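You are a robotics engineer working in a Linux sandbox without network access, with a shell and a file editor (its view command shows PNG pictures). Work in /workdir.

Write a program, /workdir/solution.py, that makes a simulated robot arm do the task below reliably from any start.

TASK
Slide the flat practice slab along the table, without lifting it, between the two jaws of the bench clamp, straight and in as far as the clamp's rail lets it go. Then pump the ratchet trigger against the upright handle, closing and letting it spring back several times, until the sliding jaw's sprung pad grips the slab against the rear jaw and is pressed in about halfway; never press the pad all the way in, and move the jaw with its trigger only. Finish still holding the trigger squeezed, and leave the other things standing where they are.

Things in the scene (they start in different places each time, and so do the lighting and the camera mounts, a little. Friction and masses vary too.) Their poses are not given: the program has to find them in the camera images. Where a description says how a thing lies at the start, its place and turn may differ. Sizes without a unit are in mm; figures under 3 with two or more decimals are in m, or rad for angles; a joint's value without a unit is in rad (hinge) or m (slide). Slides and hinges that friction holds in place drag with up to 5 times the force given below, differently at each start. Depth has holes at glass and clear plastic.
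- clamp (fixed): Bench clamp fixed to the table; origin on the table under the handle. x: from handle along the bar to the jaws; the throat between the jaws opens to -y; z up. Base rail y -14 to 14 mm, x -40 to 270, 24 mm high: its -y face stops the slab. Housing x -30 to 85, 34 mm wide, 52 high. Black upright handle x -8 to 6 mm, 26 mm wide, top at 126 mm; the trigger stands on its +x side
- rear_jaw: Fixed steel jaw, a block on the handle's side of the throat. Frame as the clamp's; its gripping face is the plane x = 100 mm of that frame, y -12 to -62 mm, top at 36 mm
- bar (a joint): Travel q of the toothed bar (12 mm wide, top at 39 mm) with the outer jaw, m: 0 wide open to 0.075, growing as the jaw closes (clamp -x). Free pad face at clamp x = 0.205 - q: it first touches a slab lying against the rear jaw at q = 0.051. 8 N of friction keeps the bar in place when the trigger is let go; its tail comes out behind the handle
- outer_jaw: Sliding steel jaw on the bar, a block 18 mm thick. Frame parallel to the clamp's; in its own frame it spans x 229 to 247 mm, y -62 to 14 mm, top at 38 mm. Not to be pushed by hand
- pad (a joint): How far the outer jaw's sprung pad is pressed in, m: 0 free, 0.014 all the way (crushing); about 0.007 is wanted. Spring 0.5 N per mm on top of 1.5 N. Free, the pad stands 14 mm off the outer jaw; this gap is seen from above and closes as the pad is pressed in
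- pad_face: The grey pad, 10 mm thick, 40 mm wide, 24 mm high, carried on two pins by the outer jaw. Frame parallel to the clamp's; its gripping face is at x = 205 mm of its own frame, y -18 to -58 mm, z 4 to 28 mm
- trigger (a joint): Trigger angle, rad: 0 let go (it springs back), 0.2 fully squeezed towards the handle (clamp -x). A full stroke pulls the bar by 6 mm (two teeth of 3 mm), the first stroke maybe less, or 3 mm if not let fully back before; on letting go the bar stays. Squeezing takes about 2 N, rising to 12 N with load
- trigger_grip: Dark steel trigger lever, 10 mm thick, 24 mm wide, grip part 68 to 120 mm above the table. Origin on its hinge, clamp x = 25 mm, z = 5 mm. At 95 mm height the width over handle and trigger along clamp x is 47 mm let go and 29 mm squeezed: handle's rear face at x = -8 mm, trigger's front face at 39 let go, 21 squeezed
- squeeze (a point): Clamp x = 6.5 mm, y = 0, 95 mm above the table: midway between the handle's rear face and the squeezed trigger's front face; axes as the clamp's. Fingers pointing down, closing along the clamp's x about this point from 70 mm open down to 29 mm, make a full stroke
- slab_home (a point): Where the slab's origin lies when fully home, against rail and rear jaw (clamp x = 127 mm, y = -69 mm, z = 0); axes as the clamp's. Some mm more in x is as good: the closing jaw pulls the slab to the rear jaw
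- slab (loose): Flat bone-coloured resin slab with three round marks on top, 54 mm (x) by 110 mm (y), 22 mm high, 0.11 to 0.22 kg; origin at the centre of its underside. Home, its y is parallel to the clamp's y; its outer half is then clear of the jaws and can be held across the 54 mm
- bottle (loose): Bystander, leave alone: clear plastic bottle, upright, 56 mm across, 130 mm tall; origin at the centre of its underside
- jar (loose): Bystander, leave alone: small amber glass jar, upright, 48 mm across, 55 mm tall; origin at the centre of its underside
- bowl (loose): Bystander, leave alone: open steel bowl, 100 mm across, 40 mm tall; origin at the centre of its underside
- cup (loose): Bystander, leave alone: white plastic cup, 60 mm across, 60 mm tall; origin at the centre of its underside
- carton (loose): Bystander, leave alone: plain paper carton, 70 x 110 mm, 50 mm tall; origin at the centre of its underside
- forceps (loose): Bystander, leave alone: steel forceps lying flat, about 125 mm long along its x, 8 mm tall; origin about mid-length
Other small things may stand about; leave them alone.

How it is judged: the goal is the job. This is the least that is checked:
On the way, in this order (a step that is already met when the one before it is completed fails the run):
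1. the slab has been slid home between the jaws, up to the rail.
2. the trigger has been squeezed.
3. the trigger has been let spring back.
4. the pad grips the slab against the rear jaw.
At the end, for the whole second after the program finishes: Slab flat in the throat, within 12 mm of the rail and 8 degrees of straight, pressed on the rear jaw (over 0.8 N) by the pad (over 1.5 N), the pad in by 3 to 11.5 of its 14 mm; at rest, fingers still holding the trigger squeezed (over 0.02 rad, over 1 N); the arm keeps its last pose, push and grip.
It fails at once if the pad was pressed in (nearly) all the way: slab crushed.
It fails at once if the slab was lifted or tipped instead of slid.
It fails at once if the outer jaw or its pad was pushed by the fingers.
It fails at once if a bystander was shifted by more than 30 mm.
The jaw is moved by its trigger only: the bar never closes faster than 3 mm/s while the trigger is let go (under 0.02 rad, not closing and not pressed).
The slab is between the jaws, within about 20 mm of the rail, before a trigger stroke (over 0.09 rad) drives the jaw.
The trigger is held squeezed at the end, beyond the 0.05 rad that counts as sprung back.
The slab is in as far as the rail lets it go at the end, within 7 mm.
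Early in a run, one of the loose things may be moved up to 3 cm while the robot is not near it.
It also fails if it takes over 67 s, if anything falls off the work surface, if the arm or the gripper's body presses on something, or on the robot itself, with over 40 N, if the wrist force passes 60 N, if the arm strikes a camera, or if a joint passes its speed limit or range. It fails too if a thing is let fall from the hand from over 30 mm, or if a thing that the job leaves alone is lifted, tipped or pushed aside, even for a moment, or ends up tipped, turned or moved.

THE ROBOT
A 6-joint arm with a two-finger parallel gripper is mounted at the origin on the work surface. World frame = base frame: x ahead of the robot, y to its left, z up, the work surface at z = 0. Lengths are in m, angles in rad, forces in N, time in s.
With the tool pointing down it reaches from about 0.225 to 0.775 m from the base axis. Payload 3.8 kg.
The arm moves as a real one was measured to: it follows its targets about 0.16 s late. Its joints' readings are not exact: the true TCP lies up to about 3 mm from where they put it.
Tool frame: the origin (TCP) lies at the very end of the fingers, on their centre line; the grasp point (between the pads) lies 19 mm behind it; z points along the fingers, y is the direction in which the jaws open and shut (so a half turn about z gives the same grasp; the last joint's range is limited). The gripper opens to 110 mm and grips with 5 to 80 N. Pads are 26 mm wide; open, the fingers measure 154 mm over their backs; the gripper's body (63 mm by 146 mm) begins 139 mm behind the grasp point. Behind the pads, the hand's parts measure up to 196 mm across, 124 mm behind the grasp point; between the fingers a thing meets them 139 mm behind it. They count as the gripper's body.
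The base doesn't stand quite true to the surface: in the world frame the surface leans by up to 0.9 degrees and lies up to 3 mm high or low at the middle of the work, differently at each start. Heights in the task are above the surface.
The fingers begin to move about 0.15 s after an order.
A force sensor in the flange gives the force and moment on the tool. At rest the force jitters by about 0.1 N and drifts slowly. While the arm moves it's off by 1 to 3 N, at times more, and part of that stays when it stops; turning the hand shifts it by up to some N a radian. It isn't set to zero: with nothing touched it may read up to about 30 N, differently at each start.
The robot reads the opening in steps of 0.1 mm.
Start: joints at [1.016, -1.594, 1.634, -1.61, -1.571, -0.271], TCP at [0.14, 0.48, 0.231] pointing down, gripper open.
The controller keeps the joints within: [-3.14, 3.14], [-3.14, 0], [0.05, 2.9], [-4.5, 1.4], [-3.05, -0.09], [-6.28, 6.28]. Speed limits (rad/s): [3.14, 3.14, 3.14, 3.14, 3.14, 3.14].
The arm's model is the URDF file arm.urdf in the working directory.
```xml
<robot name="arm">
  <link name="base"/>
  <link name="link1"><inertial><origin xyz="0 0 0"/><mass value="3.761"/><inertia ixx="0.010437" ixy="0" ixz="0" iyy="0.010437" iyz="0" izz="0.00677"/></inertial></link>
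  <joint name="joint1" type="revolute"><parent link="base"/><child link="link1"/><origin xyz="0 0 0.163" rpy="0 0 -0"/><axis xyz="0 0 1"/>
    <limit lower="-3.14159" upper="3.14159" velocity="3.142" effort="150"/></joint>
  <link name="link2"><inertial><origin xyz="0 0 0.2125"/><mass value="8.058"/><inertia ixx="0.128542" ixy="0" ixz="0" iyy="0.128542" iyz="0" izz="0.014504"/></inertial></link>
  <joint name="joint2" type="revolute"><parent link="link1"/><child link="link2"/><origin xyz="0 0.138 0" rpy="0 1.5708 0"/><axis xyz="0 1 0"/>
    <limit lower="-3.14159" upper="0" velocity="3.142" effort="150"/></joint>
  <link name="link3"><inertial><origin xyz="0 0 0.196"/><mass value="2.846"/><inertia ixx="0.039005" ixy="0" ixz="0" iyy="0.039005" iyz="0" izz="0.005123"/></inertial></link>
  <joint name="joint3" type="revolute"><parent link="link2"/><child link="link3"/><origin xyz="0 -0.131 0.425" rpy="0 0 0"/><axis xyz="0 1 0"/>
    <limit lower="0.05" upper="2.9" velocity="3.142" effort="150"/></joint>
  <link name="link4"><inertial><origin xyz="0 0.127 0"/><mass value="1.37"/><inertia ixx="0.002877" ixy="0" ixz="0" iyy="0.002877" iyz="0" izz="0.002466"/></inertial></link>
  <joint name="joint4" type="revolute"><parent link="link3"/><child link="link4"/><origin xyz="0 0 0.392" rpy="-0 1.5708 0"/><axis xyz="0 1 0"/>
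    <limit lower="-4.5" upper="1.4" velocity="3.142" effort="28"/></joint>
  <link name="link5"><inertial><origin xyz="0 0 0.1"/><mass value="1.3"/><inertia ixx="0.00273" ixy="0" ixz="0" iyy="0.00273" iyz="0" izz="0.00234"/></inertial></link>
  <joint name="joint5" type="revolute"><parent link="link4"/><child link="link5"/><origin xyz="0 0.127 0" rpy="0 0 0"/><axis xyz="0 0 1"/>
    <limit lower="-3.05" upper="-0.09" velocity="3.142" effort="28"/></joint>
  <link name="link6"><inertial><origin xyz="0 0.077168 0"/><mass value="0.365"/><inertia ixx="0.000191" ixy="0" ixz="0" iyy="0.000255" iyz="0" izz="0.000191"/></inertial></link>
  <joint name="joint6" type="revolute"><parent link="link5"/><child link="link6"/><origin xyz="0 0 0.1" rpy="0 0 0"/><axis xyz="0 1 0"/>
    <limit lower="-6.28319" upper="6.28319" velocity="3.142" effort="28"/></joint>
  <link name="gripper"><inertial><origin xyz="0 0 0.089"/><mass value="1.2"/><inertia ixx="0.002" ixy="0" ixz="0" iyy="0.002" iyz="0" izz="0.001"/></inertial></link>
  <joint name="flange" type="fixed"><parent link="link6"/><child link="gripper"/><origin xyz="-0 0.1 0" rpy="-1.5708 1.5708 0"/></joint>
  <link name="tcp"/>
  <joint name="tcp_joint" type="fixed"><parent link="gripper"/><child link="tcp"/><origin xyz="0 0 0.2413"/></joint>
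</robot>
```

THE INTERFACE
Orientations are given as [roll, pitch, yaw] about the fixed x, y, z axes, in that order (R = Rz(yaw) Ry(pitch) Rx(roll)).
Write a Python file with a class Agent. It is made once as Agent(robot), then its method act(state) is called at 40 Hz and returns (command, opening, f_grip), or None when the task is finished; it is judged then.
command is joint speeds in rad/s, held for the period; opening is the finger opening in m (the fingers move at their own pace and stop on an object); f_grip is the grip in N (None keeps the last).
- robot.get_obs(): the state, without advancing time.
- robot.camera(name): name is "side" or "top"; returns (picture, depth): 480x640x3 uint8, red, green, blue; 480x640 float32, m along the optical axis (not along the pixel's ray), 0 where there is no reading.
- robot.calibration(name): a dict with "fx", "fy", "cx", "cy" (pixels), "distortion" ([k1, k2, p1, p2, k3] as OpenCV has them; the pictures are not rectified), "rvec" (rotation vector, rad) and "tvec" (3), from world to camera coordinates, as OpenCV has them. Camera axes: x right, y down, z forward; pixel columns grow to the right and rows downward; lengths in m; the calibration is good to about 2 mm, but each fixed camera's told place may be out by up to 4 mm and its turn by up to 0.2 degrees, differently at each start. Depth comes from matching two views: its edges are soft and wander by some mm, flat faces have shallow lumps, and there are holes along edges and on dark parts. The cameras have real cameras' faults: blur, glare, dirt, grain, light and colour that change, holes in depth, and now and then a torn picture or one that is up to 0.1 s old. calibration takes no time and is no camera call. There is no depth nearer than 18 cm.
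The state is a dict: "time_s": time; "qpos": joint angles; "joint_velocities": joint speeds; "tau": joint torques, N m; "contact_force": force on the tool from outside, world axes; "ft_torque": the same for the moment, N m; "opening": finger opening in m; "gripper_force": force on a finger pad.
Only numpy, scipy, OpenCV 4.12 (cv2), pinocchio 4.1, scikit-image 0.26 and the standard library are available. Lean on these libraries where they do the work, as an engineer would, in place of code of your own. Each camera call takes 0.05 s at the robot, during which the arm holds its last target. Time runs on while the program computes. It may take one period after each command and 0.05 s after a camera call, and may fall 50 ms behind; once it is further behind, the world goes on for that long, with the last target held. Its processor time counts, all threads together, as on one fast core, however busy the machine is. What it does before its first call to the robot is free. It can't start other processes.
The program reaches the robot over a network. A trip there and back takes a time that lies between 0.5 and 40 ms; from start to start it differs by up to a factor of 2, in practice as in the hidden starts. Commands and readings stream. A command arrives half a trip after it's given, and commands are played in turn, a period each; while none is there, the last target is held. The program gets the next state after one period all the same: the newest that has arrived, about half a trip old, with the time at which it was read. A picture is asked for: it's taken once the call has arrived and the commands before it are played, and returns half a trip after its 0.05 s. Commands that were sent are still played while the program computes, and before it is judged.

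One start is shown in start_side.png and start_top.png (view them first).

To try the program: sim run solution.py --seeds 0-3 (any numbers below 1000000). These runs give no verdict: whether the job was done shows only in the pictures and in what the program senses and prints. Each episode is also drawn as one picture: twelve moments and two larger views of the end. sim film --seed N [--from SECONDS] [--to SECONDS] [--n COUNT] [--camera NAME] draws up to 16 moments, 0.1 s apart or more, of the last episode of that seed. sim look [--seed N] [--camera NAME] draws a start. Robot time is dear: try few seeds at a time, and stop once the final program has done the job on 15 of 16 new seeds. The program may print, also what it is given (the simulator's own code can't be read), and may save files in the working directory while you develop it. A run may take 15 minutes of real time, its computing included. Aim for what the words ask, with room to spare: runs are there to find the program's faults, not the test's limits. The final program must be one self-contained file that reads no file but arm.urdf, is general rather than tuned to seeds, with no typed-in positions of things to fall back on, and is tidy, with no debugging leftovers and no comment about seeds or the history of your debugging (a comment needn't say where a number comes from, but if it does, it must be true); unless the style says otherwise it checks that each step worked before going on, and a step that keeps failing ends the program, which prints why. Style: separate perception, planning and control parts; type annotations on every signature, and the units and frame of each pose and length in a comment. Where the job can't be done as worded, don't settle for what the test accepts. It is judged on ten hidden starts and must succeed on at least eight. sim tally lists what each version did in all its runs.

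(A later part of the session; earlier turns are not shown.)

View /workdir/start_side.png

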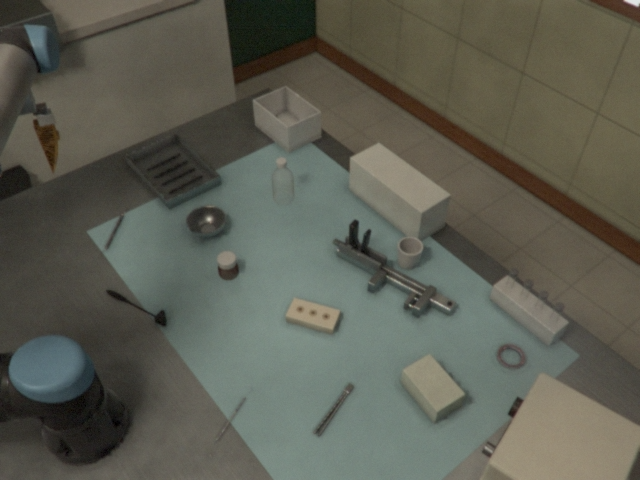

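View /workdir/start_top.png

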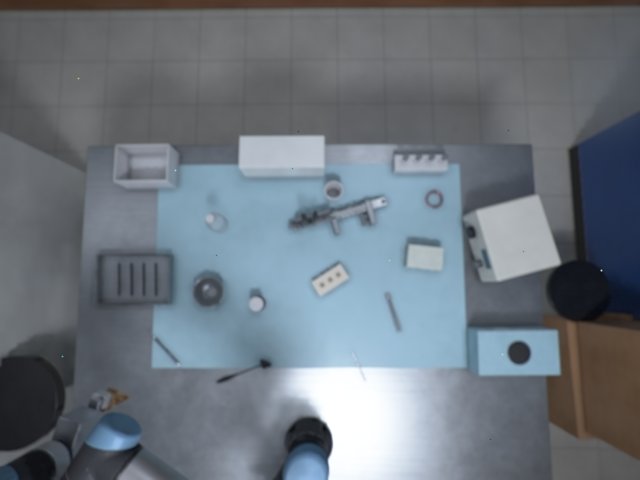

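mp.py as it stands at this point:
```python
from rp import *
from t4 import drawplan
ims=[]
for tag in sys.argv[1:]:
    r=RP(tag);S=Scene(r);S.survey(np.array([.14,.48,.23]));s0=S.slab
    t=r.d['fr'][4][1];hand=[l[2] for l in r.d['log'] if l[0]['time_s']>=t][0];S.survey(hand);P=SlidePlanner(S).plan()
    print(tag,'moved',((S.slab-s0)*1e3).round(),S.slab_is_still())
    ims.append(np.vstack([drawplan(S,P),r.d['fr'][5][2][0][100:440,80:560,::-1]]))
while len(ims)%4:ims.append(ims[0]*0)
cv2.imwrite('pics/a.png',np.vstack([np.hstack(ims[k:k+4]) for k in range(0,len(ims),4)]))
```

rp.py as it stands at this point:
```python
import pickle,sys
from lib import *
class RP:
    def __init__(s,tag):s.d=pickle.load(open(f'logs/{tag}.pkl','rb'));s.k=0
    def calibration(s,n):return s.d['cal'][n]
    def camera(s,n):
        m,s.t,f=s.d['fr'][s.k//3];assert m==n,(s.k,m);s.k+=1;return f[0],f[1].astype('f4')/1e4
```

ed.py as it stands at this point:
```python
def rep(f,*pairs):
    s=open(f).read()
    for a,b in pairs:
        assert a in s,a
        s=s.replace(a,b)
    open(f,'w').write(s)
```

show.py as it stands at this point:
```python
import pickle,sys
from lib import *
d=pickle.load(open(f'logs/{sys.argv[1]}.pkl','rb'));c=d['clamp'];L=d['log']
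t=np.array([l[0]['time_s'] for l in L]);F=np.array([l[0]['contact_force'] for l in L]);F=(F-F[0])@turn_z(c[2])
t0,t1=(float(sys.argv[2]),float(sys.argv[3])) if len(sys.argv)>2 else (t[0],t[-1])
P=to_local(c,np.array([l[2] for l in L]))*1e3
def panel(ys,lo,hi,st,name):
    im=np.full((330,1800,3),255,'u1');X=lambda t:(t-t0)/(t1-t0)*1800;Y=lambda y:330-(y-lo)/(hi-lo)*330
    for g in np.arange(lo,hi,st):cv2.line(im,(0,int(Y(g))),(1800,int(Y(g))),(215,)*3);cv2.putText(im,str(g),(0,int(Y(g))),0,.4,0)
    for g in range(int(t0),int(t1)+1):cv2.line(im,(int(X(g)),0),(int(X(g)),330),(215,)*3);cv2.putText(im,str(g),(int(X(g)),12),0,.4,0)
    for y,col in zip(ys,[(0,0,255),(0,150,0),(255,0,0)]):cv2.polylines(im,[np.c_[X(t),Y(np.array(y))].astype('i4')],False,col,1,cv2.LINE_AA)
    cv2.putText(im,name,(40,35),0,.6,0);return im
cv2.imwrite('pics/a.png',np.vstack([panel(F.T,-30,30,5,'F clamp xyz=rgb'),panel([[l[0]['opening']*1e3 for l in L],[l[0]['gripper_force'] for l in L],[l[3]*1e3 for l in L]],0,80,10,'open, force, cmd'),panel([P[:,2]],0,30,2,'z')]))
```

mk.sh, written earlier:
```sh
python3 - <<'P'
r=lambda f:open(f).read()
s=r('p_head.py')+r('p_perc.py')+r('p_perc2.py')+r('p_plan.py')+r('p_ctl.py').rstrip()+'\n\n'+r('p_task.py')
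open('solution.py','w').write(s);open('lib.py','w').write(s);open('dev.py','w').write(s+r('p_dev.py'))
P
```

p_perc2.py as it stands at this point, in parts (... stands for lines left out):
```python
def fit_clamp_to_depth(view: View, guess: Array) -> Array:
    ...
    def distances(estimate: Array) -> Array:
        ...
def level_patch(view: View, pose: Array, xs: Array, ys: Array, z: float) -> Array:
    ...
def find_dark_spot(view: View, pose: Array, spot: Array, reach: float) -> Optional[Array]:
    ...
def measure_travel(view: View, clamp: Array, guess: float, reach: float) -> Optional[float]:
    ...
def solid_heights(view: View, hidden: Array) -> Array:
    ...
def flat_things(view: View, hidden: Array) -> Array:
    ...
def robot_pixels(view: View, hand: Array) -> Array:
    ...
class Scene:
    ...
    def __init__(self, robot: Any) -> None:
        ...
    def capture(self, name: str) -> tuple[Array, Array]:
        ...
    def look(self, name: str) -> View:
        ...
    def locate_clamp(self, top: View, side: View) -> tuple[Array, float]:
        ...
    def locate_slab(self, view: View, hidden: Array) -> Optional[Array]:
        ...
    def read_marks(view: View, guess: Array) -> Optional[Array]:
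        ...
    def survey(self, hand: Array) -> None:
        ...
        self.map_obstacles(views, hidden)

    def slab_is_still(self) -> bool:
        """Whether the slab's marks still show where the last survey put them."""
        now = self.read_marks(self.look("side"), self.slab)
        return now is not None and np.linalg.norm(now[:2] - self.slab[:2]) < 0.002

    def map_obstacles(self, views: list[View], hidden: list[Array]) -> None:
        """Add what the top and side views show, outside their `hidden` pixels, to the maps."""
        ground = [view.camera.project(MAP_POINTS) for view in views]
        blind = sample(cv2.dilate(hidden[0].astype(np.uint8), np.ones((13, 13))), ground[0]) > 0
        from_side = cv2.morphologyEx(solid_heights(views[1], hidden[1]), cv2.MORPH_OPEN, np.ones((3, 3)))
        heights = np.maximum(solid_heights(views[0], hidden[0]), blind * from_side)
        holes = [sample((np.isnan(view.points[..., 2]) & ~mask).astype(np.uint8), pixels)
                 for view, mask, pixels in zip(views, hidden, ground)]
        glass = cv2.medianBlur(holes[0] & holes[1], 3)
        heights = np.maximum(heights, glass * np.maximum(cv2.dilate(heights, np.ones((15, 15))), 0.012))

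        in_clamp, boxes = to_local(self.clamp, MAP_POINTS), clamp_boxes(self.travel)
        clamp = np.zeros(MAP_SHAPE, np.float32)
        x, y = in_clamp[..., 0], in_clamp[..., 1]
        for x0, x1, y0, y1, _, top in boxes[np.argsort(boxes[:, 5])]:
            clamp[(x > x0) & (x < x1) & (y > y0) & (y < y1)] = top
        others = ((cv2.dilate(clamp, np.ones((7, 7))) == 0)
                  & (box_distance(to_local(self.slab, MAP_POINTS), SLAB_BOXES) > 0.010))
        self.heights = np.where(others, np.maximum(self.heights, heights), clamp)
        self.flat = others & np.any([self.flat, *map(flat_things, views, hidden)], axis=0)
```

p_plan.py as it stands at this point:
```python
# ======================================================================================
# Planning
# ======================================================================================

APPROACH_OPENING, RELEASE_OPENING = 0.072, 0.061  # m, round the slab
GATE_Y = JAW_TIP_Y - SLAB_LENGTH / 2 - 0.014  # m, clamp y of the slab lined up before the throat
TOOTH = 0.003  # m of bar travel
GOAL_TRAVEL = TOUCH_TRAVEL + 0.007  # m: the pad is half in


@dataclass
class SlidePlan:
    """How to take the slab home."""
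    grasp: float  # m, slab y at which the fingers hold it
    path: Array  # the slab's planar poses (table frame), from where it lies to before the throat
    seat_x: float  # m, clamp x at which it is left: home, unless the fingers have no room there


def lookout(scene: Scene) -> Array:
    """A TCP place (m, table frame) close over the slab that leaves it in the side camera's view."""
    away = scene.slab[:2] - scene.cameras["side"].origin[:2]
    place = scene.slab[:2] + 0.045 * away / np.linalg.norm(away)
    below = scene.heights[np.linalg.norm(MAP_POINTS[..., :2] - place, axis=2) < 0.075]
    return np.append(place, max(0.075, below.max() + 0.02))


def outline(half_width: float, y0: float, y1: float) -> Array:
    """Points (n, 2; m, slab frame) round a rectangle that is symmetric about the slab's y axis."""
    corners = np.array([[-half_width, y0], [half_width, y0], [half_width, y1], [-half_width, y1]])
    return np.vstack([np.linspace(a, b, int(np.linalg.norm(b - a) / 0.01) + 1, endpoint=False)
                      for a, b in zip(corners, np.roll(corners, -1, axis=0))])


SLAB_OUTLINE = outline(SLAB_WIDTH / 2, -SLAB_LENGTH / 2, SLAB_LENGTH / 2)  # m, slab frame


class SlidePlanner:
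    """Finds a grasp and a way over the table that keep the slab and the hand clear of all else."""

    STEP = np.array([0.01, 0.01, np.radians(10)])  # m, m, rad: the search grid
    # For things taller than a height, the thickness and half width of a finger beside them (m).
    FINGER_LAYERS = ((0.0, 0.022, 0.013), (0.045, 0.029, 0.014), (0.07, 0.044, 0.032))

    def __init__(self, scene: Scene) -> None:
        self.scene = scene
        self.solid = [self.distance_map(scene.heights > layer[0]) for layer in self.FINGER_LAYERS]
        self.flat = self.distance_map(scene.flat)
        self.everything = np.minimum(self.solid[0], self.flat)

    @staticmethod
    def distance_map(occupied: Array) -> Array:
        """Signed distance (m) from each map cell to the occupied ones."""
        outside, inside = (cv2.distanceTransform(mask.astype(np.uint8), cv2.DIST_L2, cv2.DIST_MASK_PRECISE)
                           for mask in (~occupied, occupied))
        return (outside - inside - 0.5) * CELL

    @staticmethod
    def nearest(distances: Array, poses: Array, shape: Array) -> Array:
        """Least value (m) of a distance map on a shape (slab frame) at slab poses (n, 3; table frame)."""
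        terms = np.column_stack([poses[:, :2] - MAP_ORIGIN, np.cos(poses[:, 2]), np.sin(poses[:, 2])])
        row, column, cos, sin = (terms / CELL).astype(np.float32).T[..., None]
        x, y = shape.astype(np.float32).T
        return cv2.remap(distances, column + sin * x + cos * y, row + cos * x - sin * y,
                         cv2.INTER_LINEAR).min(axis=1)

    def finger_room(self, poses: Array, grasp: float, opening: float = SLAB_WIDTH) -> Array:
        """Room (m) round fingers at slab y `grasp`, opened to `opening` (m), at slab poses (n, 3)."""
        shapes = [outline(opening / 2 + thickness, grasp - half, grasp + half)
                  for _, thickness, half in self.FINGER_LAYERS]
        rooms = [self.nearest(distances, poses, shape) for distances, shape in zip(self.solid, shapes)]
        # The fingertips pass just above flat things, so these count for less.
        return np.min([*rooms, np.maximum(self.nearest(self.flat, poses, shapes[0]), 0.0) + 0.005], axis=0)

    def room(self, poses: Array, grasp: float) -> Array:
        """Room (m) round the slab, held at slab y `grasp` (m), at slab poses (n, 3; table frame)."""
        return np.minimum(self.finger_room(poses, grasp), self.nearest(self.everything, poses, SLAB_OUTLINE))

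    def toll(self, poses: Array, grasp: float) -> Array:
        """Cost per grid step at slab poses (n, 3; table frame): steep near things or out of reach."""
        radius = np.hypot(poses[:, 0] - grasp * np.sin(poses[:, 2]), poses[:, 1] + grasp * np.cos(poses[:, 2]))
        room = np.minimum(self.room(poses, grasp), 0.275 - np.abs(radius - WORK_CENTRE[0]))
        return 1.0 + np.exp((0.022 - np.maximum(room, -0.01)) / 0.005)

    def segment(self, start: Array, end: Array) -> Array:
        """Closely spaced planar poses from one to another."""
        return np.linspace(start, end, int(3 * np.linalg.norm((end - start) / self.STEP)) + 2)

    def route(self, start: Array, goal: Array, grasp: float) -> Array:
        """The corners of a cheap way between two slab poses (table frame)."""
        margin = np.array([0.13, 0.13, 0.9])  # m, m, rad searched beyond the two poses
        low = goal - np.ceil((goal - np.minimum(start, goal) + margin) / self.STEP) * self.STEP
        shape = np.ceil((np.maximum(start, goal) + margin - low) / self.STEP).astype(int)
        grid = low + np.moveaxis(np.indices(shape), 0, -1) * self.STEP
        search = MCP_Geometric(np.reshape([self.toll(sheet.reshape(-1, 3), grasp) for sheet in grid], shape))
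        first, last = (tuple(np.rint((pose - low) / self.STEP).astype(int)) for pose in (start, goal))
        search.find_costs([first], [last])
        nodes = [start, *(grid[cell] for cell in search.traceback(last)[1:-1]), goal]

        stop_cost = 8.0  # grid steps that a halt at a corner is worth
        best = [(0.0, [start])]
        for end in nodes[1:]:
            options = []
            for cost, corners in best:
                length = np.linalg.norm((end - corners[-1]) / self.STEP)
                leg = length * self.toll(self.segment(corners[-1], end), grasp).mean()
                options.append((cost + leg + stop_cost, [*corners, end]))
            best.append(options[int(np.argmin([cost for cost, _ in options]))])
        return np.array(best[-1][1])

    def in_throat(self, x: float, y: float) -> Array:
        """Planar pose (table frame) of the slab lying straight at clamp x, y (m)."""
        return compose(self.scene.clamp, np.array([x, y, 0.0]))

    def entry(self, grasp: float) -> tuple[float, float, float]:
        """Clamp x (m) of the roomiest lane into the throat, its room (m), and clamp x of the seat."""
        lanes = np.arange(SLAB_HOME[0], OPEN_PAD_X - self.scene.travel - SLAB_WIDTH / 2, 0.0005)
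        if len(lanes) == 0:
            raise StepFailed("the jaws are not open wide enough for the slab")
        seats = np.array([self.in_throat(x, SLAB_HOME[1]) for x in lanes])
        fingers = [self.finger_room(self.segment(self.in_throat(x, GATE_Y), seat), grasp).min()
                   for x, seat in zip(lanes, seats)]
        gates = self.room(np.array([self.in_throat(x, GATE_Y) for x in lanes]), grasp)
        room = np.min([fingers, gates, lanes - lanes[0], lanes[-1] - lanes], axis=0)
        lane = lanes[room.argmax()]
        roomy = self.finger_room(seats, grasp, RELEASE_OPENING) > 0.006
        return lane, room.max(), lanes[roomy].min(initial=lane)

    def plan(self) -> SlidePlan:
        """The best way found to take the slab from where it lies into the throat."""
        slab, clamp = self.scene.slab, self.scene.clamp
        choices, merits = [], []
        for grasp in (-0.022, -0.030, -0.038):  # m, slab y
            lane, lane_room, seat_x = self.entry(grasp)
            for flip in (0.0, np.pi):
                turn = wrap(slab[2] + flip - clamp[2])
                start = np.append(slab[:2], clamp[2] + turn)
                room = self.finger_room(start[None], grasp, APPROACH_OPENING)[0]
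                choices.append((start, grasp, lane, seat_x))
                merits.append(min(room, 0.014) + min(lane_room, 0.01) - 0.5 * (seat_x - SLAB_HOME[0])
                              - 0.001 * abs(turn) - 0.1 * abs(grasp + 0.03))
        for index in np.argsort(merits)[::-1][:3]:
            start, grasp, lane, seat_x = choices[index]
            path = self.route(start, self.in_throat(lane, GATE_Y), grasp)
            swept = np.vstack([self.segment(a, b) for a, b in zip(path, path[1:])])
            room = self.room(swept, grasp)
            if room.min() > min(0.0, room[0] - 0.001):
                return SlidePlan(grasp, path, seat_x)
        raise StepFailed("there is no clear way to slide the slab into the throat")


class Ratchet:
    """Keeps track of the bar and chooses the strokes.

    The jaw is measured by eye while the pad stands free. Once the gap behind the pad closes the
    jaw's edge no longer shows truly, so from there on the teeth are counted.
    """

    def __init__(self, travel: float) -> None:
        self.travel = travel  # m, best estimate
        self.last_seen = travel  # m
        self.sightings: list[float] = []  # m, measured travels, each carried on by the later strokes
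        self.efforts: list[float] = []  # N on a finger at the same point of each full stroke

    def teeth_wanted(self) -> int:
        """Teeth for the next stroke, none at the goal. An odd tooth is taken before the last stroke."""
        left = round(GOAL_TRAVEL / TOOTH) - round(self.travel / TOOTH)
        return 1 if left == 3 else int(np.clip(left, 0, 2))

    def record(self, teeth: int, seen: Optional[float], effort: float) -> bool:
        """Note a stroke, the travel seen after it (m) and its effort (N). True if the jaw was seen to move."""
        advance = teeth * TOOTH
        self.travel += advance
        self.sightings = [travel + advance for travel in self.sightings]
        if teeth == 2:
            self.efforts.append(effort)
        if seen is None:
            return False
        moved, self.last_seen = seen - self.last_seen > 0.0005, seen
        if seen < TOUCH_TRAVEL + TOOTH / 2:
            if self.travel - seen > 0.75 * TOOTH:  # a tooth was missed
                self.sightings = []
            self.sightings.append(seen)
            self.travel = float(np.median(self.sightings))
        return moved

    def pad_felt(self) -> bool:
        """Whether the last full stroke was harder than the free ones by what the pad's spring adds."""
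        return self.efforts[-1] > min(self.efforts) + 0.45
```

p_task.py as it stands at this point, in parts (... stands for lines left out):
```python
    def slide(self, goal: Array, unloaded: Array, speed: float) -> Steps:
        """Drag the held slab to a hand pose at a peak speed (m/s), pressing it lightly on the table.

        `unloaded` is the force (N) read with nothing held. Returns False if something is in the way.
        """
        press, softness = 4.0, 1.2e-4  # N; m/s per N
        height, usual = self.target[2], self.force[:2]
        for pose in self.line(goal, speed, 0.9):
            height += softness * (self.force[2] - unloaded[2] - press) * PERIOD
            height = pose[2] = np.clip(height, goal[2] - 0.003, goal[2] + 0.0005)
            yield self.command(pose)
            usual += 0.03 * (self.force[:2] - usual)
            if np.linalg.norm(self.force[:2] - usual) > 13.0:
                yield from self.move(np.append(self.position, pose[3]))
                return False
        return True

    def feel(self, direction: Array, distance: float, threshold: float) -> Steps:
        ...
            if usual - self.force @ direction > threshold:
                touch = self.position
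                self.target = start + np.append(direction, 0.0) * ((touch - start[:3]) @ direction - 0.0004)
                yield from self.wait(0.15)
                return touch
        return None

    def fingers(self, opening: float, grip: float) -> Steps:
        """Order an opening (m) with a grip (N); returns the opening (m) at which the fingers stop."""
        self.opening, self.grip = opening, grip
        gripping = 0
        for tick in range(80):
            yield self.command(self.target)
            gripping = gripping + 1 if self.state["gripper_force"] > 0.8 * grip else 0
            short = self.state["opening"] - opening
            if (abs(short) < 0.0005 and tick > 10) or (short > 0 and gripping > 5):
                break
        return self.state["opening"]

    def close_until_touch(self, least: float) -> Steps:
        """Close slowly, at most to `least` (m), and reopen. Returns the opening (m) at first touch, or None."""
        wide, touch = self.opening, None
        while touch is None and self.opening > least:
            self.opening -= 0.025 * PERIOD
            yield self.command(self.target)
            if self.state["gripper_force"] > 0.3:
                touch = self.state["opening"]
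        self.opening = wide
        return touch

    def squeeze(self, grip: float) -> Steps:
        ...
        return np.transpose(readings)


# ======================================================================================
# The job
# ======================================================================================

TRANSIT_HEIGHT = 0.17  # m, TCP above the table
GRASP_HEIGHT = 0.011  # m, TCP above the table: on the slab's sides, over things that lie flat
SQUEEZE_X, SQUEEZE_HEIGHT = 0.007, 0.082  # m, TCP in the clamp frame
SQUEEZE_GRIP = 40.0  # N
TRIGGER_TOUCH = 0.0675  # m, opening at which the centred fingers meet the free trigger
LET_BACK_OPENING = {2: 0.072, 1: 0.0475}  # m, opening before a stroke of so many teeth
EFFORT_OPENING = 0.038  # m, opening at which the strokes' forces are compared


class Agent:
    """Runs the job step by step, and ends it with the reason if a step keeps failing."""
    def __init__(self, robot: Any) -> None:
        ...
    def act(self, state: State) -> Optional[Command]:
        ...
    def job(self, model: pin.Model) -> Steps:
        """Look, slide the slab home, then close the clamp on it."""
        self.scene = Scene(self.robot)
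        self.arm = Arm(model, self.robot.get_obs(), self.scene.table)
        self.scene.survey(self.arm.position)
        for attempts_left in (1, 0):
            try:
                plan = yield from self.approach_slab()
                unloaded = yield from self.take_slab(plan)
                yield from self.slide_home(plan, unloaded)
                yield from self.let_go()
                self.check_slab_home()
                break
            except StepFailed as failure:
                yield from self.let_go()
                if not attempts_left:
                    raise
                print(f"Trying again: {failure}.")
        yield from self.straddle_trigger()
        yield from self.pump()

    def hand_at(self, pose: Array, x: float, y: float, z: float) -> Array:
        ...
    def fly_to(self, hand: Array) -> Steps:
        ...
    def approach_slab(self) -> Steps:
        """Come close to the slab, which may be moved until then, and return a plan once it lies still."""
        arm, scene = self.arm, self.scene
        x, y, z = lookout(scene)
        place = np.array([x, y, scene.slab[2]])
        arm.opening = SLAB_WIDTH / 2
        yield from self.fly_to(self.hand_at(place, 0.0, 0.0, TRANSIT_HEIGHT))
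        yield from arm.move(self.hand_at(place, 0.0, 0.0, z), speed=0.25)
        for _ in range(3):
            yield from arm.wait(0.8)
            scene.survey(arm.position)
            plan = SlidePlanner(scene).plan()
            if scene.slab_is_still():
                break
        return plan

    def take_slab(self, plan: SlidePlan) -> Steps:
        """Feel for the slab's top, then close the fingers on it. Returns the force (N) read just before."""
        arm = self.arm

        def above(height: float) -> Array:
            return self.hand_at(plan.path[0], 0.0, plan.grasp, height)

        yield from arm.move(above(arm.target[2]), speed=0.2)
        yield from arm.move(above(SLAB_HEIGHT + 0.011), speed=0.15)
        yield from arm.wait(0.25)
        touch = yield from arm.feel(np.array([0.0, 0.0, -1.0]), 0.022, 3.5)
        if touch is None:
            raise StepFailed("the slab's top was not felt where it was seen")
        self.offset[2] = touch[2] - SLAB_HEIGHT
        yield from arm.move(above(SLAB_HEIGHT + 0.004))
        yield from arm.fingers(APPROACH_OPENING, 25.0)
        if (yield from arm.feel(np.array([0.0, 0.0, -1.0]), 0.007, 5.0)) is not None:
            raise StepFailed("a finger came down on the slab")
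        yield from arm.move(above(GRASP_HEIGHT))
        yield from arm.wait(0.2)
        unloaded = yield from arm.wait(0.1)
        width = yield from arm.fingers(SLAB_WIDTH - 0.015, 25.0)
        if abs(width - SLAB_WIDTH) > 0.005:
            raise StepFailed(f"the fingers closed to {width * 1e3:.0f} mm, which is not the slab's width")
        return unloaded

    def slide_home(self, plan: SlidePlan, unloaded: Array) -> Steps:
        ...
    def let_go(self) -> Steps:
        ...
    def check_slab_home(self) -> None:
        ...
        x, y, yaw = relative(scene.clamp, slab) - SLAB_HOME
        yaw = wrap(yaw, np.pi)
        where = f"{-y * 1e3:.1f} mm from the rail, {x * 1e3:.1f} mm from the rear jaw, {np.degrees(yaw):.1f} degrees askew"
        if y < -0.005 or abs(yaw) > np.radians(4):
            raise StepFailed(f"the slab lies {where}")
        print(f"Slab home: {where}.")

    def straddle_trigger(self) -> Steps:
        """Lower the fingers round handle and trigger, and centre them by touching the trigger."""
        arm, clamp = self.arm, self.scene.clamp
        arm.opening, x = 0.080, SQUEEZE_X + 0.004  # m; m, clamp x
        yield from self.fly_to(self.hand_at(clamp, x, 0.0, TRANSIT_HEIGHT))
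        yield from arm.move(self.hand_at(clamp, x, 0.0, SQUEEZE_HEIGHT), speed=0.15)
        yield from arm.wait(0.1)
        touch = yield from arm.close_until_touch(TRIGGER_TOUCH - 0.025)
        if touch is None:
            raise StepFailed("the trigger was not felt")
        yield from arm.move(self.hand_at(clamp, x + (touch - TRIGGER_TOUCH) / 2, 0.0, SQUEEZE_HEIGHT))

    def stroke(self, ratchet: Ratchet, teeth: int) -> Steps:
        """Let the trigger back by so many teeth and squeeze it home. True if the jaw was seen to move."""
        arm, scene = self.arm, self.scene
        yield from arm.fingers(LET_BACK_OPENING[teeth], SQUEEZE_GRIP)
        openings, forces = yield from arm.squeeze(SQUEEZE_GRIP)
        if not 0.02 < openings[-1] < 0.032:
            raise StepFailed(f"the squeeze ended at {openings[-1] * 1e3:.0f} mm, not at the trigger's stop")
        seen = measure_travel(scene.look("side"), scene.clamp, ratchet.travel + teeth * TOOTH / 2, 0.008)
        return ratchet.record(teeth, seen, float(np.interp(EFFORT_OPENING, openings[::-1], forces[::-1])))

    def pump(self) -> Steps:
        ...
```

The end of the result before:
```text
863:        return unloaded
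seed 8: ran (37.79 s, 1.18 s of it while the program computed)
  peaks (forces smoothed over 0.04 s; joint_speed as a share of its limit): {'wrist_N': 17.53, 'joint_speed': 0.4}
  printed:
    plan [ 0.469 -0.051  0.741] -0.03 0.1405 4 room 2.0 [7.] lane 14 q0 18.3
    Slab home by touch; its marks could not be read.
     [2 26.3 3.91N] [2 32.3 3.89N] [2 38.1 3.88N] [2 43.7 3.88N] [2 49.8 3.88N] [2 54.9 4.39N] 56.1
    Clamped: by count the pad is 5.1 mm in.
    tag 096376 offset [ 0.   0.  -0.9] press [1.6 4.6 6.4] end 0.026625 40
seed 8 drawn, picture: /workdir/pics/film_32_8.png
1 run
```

```bash
cd /workdir; python3 mp.py 096376; python3 - <<'E'
from rp import *
r=RP('096376');S=Scene(r);r.k=21;v=S.look('side');print(r.t)
for dx in(.005,.013):
    m=S.read_marks(v,compose(S.clamp,SLAB_HOME+[dx,0,0]));print(None if m is None else relative(S.clamp,m)-SLAB_HOME)
r.k=3*len(r.d['fr'])-3;v2=S.look('side');print(relative(S.clamp,S.read_marks(v2,compose(S.clamp,SLAB_HOME)))-SLAB_HOME)
a=cv2.imread('pics/a.png')[:,:480];b=np.vstack([x.colour[50:425,:,::-1] for x in(v,v2)]).astype('u1')
cv2.imwrite('pics/a.png',cv2.resize(np.hstack([a,b]),None,fx=1.6,fy=1.6))
E
```

View /workdir/pics/a.png

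```text
096376 moved [17.  4. -0.] True
19.325
None
[ 0.02059499  0.00128038 -0.03786987]
[-0.00087052 -0.00064116 -0.01128799]
```

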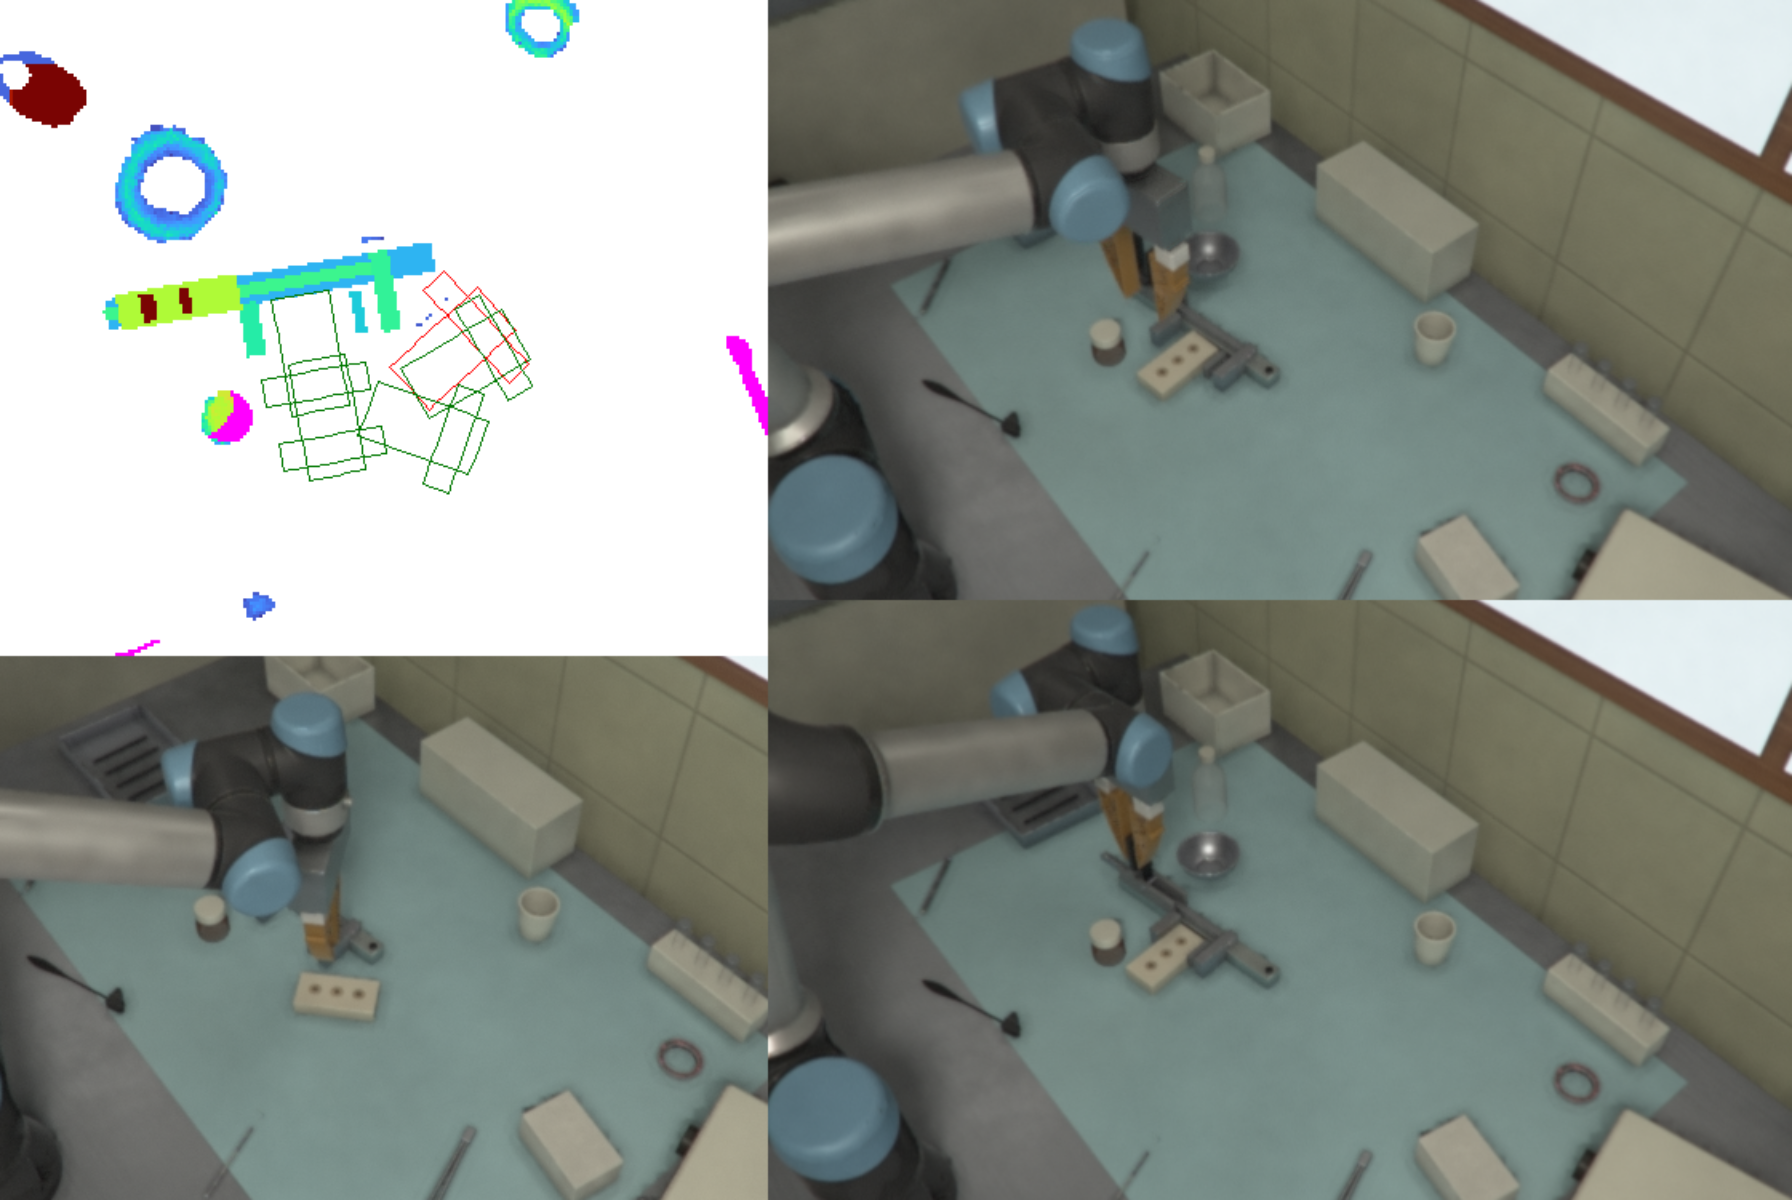

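```bash
cd /workdir; python3 - <<'E'
from ed import rep
s=open('p_perc2.py').read()
a=s.index("    def map_obstacles")
s=s[:a]+'''    def held_slab_error(self) -> Optional[Array]:
        """Where the held slab's front mark is seen, less where it should be (m, table axes)."""
        view = self.look("side")
        mark = find_dark_spot(view, self.slab, SLAB_MARKS[-1], 0.013)
        if mark is None:
            return None
        column, row = np.rint(view.camera.project(mark)).astype(int)
        in_plain_view = np.abs(view.points[row - 2:row + 3, column - 2:column + 3, 2] - SLAB_HEIGHT) < 0.012
        return mark - from_local(self.slab, SLAB_MARKS[-1]) if in_plain_view.mean() > 0.7 else None

    def map_obstacles(self, views: list[View], hidden: list[Array]) -> None:
        """Add what the top and side views show, outside their `hidden` pixels, to the maps."""
        x, y, _ = np.moveaxis(to_local(self.clamp, MAP_POINTS), 2, 0)
        clamp = np.max([((x > x0) & (x < x1) & (y > y0) & (y < y1)) * top
                        for x0, x1, y0, y1, _, top in clamp_boxes(self.travel)], axis=0)
        # Depth edges are soft, more so from the side: close to the clamp and slab their models count.
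        apart = np.minimum(ndimage.distance_transform_edt(clamp == 0) * CELL,
                           box_distance(to_local(self.slab, MAP_POINTS), SLAB_BOXES))

        ground = [view.camera.project(MAP_POINTS) for view in views]
        under_arm = sample(cv2.dilate(hidden[0].astype(np.uint8), np.ones((13, 13))), ground[0]) > 0
        from_side = solid_heights(views[1], hidden[1]) * (under_arm & (apart > 0.018))
        from_side = cv2.erode(from_side, np.ones((3, 3)))
        heights = np.maximum(solid_heights(views[0], hidden[0]), from_side)
        holes = [sample((np.isnan(view.points[..., 2]) & ~mask).astype(np.uint8), pixels)
                 for view, mask, pixels in zip(views, hidden, ground)]
        glass = cv2.medianBlur(holes[0] & holes[1], 3)
        heights = np.maximum(heights, glass * np.maximum(cv2.dilate(heights, np.ones((15, 15))), 0.012))

        self.heights = np.where(apart > 0.012, np.maximum(self.heights, heights), clamp)
        self.flat = (apart > 0.012) & np.any([self.flat, *map(flat_things, views, hidden)], axis=0)


'''
open('p_perc2.py','w').write(s)
rep('p_plan.py',("    path: Array  #","    opening: float  # m, with which the fingers come down round it\n    path: Array  #"),
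("at which it is left: home","at which it is let go: home"),
("choices.append((start, grasp, lane, seat_x))","opening = APPROACH_OPENING + 2 * np.clip(room - 0.012, 0.0, 0.006)\n                choices.append((start, grasp, opening, lane, seat_x))"),
("start, grasp, lane, seat_x = choices","start, grasp, opening, lane, seat_x = choices"),
("SlidePlan(grasp, path","SlidePlan(grasp, opening, path"),
("RELEASE_OPENING) > 0.006","RELEASE_OPENING) > 0.007"))
s=open('p_task.py').read()
a=s.index("    def take_slab");b=s.index("    def straddle_trigger")
s=s[:a]+'''    def touch_slab_top(self, slab: Array, y: float) -> Steps:
        """Rest the fingertips on a slab (planar pose, table frame) at slab y (m), and note its height."""
        arm = self.arm
        arm.opening = FEELING_OPENING
        yield from arm.move(self.hand_at(slab, 0.0, y, arm.target[2]), speed=0.2)
        yield from arm.move(self.hand_at(slab, 0.0, y, SLAB_HEIGHT + 0.011), speed=0.2)
        yield from arm.wait(0.25)
        touch = yield from arm.feel(DOWN, 0.022, 3.5)
        if touch is None:
            raise StepFailed("the slab's top was not felt where it was seen")
        self.offset[2] = touch[2] - SLAB_HEIGHT

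    def take_slab(self, plan: SlidePlan) -> Steps:
        """Close the fingers on the slab. Returns the force (N, table axes) read just before."""
        arm, slab = self.arm, plan.path[0]
        yield from self.touch_slab_top(slab, plan.grasp)
        for opening in (plan.opening, plan.opening + 0.008):
            yield from arm.move(self.hand_at(slab, 0.0, plan.grasp, SLAB_HEIGHT + 0.004))
            yield from arm.open_fingers(opening)
            if (yield from arm.feel(DOWN, 0.007, 5.0)) is None:
                break
        else:
            raise StepFailed("a finger came down on the slab")
        yield from arm.move(self.hand_at(slab, 0.0, plan.grasp, GRASP_HEIGHT))
        yield from arm.wait(0.2)
        unloaded = yield from arm.wait(0.1)
        openings, _ = yield from arm.squeeze(SLAB_GRIP)
        if abs(openings[-1] - SLAB_WIDTH) > 0.005:
            raise StepFailed(f"the fingers closed to {openings[-1] * 1e3:.0f} mm, not to the slab's width")
        return unloaded

    def slide_home(self, plan: SlidePlan, unloaded: Array) -> Steps:
        """Slide the held slab into the throat, up to the rail, and over towards the rear jaw."""
        arm, scene = self.arm, self.scene
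        clamp_x, clamp_y, _ = turn_z(scene.clamp[2]).T
        hand_turn = arm.target[3] - plan.path[0, 2]

        def slide_to(slab: Array, speed: float) -> Steps:
            """Slide the slab to a planar pose (table frame) at a peak speed (m/s)."""
            hand = np.append(self.hand_at(slab, 0.0, plan.grasp, GRASP_HEIGHT)[:3], slab[2] + hand_turn)
            free = yield from arm.slide(hand, unloaded[2] + SLIDING_PRESS, speed)
            held_at = np.append(arm.target[:2] - self.offset[:2], arm.target[3] - hand_turn)
            scene.slab = compose(held_at, np.array([0.0, -plan.grasp, 0.0]))
            if not free:
                raise StepFailed("the slab met something on its way")

        for corner in plan.path[1:]:
            yield from slide_to(corner, 0.13)
        yield from arm.wait(0.3)
        gate, depth, short = plan.path[-1], SLAB_HOME[1] - GATE_Y, 0.015  # m to the rail; m of it by feel
        error = scene.held_slab_error()
        if error is not None:
            self.offset -= clamp_x * (error @ clamp_x)
            depth, short = depth - error @ clamp_y, 0.008
            yield from slide_to(gate, 0.03)
        yield from slide_to(compose(gate, np.array([0.0, depth - short, 0.0])), 0.045)
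        if (yield from arm.feel(clamp_y, 2.2 * short, 7.0)) is None:
            raise StepFailed("the rail was not felt")

        gap = relative(scene.clamp, gate)[0] - plan.seat_x
        if plan.seat_x > SLAB_HOME[0]:
            yield from arm.move(arm.target - np.append(clamp_x, 0.0) * gap, speed=0.015)
            return
        touch = yield from arm.feel(-clamp_x, gap + 0.012, 7.0)
        if touch is None:
            raise StepFailed("the rear jaw was not felt")
        self.offset += clamp_x * (to_local(scene.clamp, touch - self.offset)[0] - SLAB_HOME[0])

    def let_go(self) -> Steps:
        """Open the fingers a little and rise straight up."""
        yield from self.arm.open_fingers(max(self.arm.opening, RELEASE_OPENING))
        yield from self.arm.rise(TRANSIT_HEIGHT)

    def confirm_slab_home(self) -> Steps:
        """Check by eye that the slab is home; drag it there by its top if it is short of the rear jaw."""
        arm, scene = self.arm, self.scene
        error = scene.error_from_home()
        if error is not None and error[0] > 0.004:
            y = -0.026  # m, slab y: clear of the jaws
            yield from self.touch_slab_top(scene.slab, y)
            resting = yield from arm.wait(0.2)
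            beyond = compose(scene.clamp, SLAB_HOME + [-0.001, 0.001, 0.0])
            goal = self.hand_at(beyond, 0.0, y, SLAB_HEIGHT)
            yield from arm.move(arm.target + np.append(DOWN, 0.0) * 0.0006)
            yield from arm.slide(goal, resting[2] + DRAGGING_PRESS, 0.015)
            yield from arm.rise(TRANSIT_HEIGHT)
            error = scene.error_from_home()
        if error is None:
            print("Slab home by touch; its marks could not be read.")
            return
        where = (f"{-error[1] * 1e3:.1f} mm from the rail, {error[0] * 1e3:.1f} mm from the rear jaw, "
                 f"{np.degrees(error[2]):.1f} degrees askew")
        if error[1] < -0.005 or abs(error[2]) > np.radians(5):
            raise StepFailed(f"the slab lies {where}")
        print(f"Slab home: {where}.")

'''+s[b:]
a=s.index("    def fingers(");b=s.index("    def close_until")
s=s[:a]+'''    def rise(self, height: float) -> Steps:
        """Move straight up to a TCP height (m, table frame)."""
        yield from self.move(np.array([*self.target[:2], height, self.target[3]]), speed=0.3)

    def open_fingers(self, opening: float) -> Steps:
        """Take the fingers to an opening (m) at which they are free to stand."""
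        self.opening = opening
        yield from self.wait(0.25)
        for _ in range(80):
            if abs(self.state["opening"] - opening) < 0.0007:
                return
            yield self.command(self.target)
        raise StepFailed("the fingers did not open")

'''+s[b:]
open('p_task.py','w').write(s)
rep('p_task.py',("goal: Array, unloaded: Array, speed","goal: Array, support: float, speed"),
("`unloaded` is the force (N) read with nothing held. Returns","`support` is the upward force (N) to keep reading. Returns"),
("press, softness = 4.0, 1.2e-4  # N; m/s per N","softness = 1.2e-4  # m/s per N"),("- unloaded[2] - press)","- support)"),
("Drag the held slab to","Drag the slab to"),
("self.check_slab_home()","yield from self.confirm_slab_home()"),
("arm.opening = SLAB_WIDTH / 2","arm.opening = FEELING_OPENING"),
("arm.fingers(LET_BACK_OPENING[teeth], SQUEEZE_GRIP)","arm.open_fingers(LET_BACK_OPENING[teeth])"),
("SQUEEZE_GRIP = 40.0  # N\n","SLAB_GRIP, SQUEEZE_GRIP = 25.0, 40.0  # N\nSLIDING_PRESS, DRAGGING_PRESS = 4.0, 6.0  # N, down on the slab: held by its sides; by its top\nFEELING_OPENING = 0.022  # m: both fingertips fit on the slab's top\n"),
("TRANSIT_HEIGHT = 0.17","DOWN = np.array([0.0, 0.0, -1.0])  # table axes\nTRANSIT_HEIGHT = 0.17"))
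rep('p_perc2.py',("    def held_slab_error",'''    def error_from_home(self) -> Optional[Array]:
        """The slab's planar pose less its home (clamp frame), if its marks show in the throat."""
        view = self.look("side")
        for x in (0.003, 0.012, 0.021):  # m from the rear jaw
            slab = self.read_marks(view, compose(self.clamp, SLAB_HOME + [x, 0.0, 0.0]))
            if slab is not None:
                self.slab = slab
                error = relative(self.clamp, slab) - SLAB_HOME
                return np.append(error[:2], wrap(error[2]))
        return None

    def held_slab_error'''))
rep('p_dev.py',("sl[0]-22","sl[0]-42"))
open('p_dev.py','a').write('''_he=Scene.held_slab_error
def _h(s):
    e=_he(s);print('gate error',None if e is None else (e@turn_z(s.clamp[2])*1e3).round(1));return e
Scene.held_slab_error=_h
''')
E
sh mk.sh; sim run dev.py --seeds 8-8 && python3 show.py 096376 6 36
```

View /workdir/pics/a.png

```text
seed 8: ran (45.12 s, 1.19 s of it while the program computed)
  peaks (forces smoothed over 0.04 s; joint_speed as a share of its limit): {'wrist_N': 17.74, 'joint_speed': 0.41}
  printed:
    plan [ 0.47  -0.051  0.742] -0.03 0.1415 3 room 16.0 [7.] lane 14 q0 18.3
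    gate error None
    Slab home: -1.5 mm from the rail, 0.4 mm from the rear jaw, -1.3 degrees askew.
     [2 26.1 3.89N] [2 32.3 3.86N] [2 38.0 3.86N] [2 43.9 3.86N] [2 49.7 3.86N] [2 55.2 4.38N] 56.0
    Clamped: by count the pad is 5.0 mm in.
    tag 096376 offset [ 0.   0.  -0.7] press [1.5 4.6 7.1] end 0.026625 40
seed 8 drawn, picture: /workdir/pics/film_33_8.png
1 run
```

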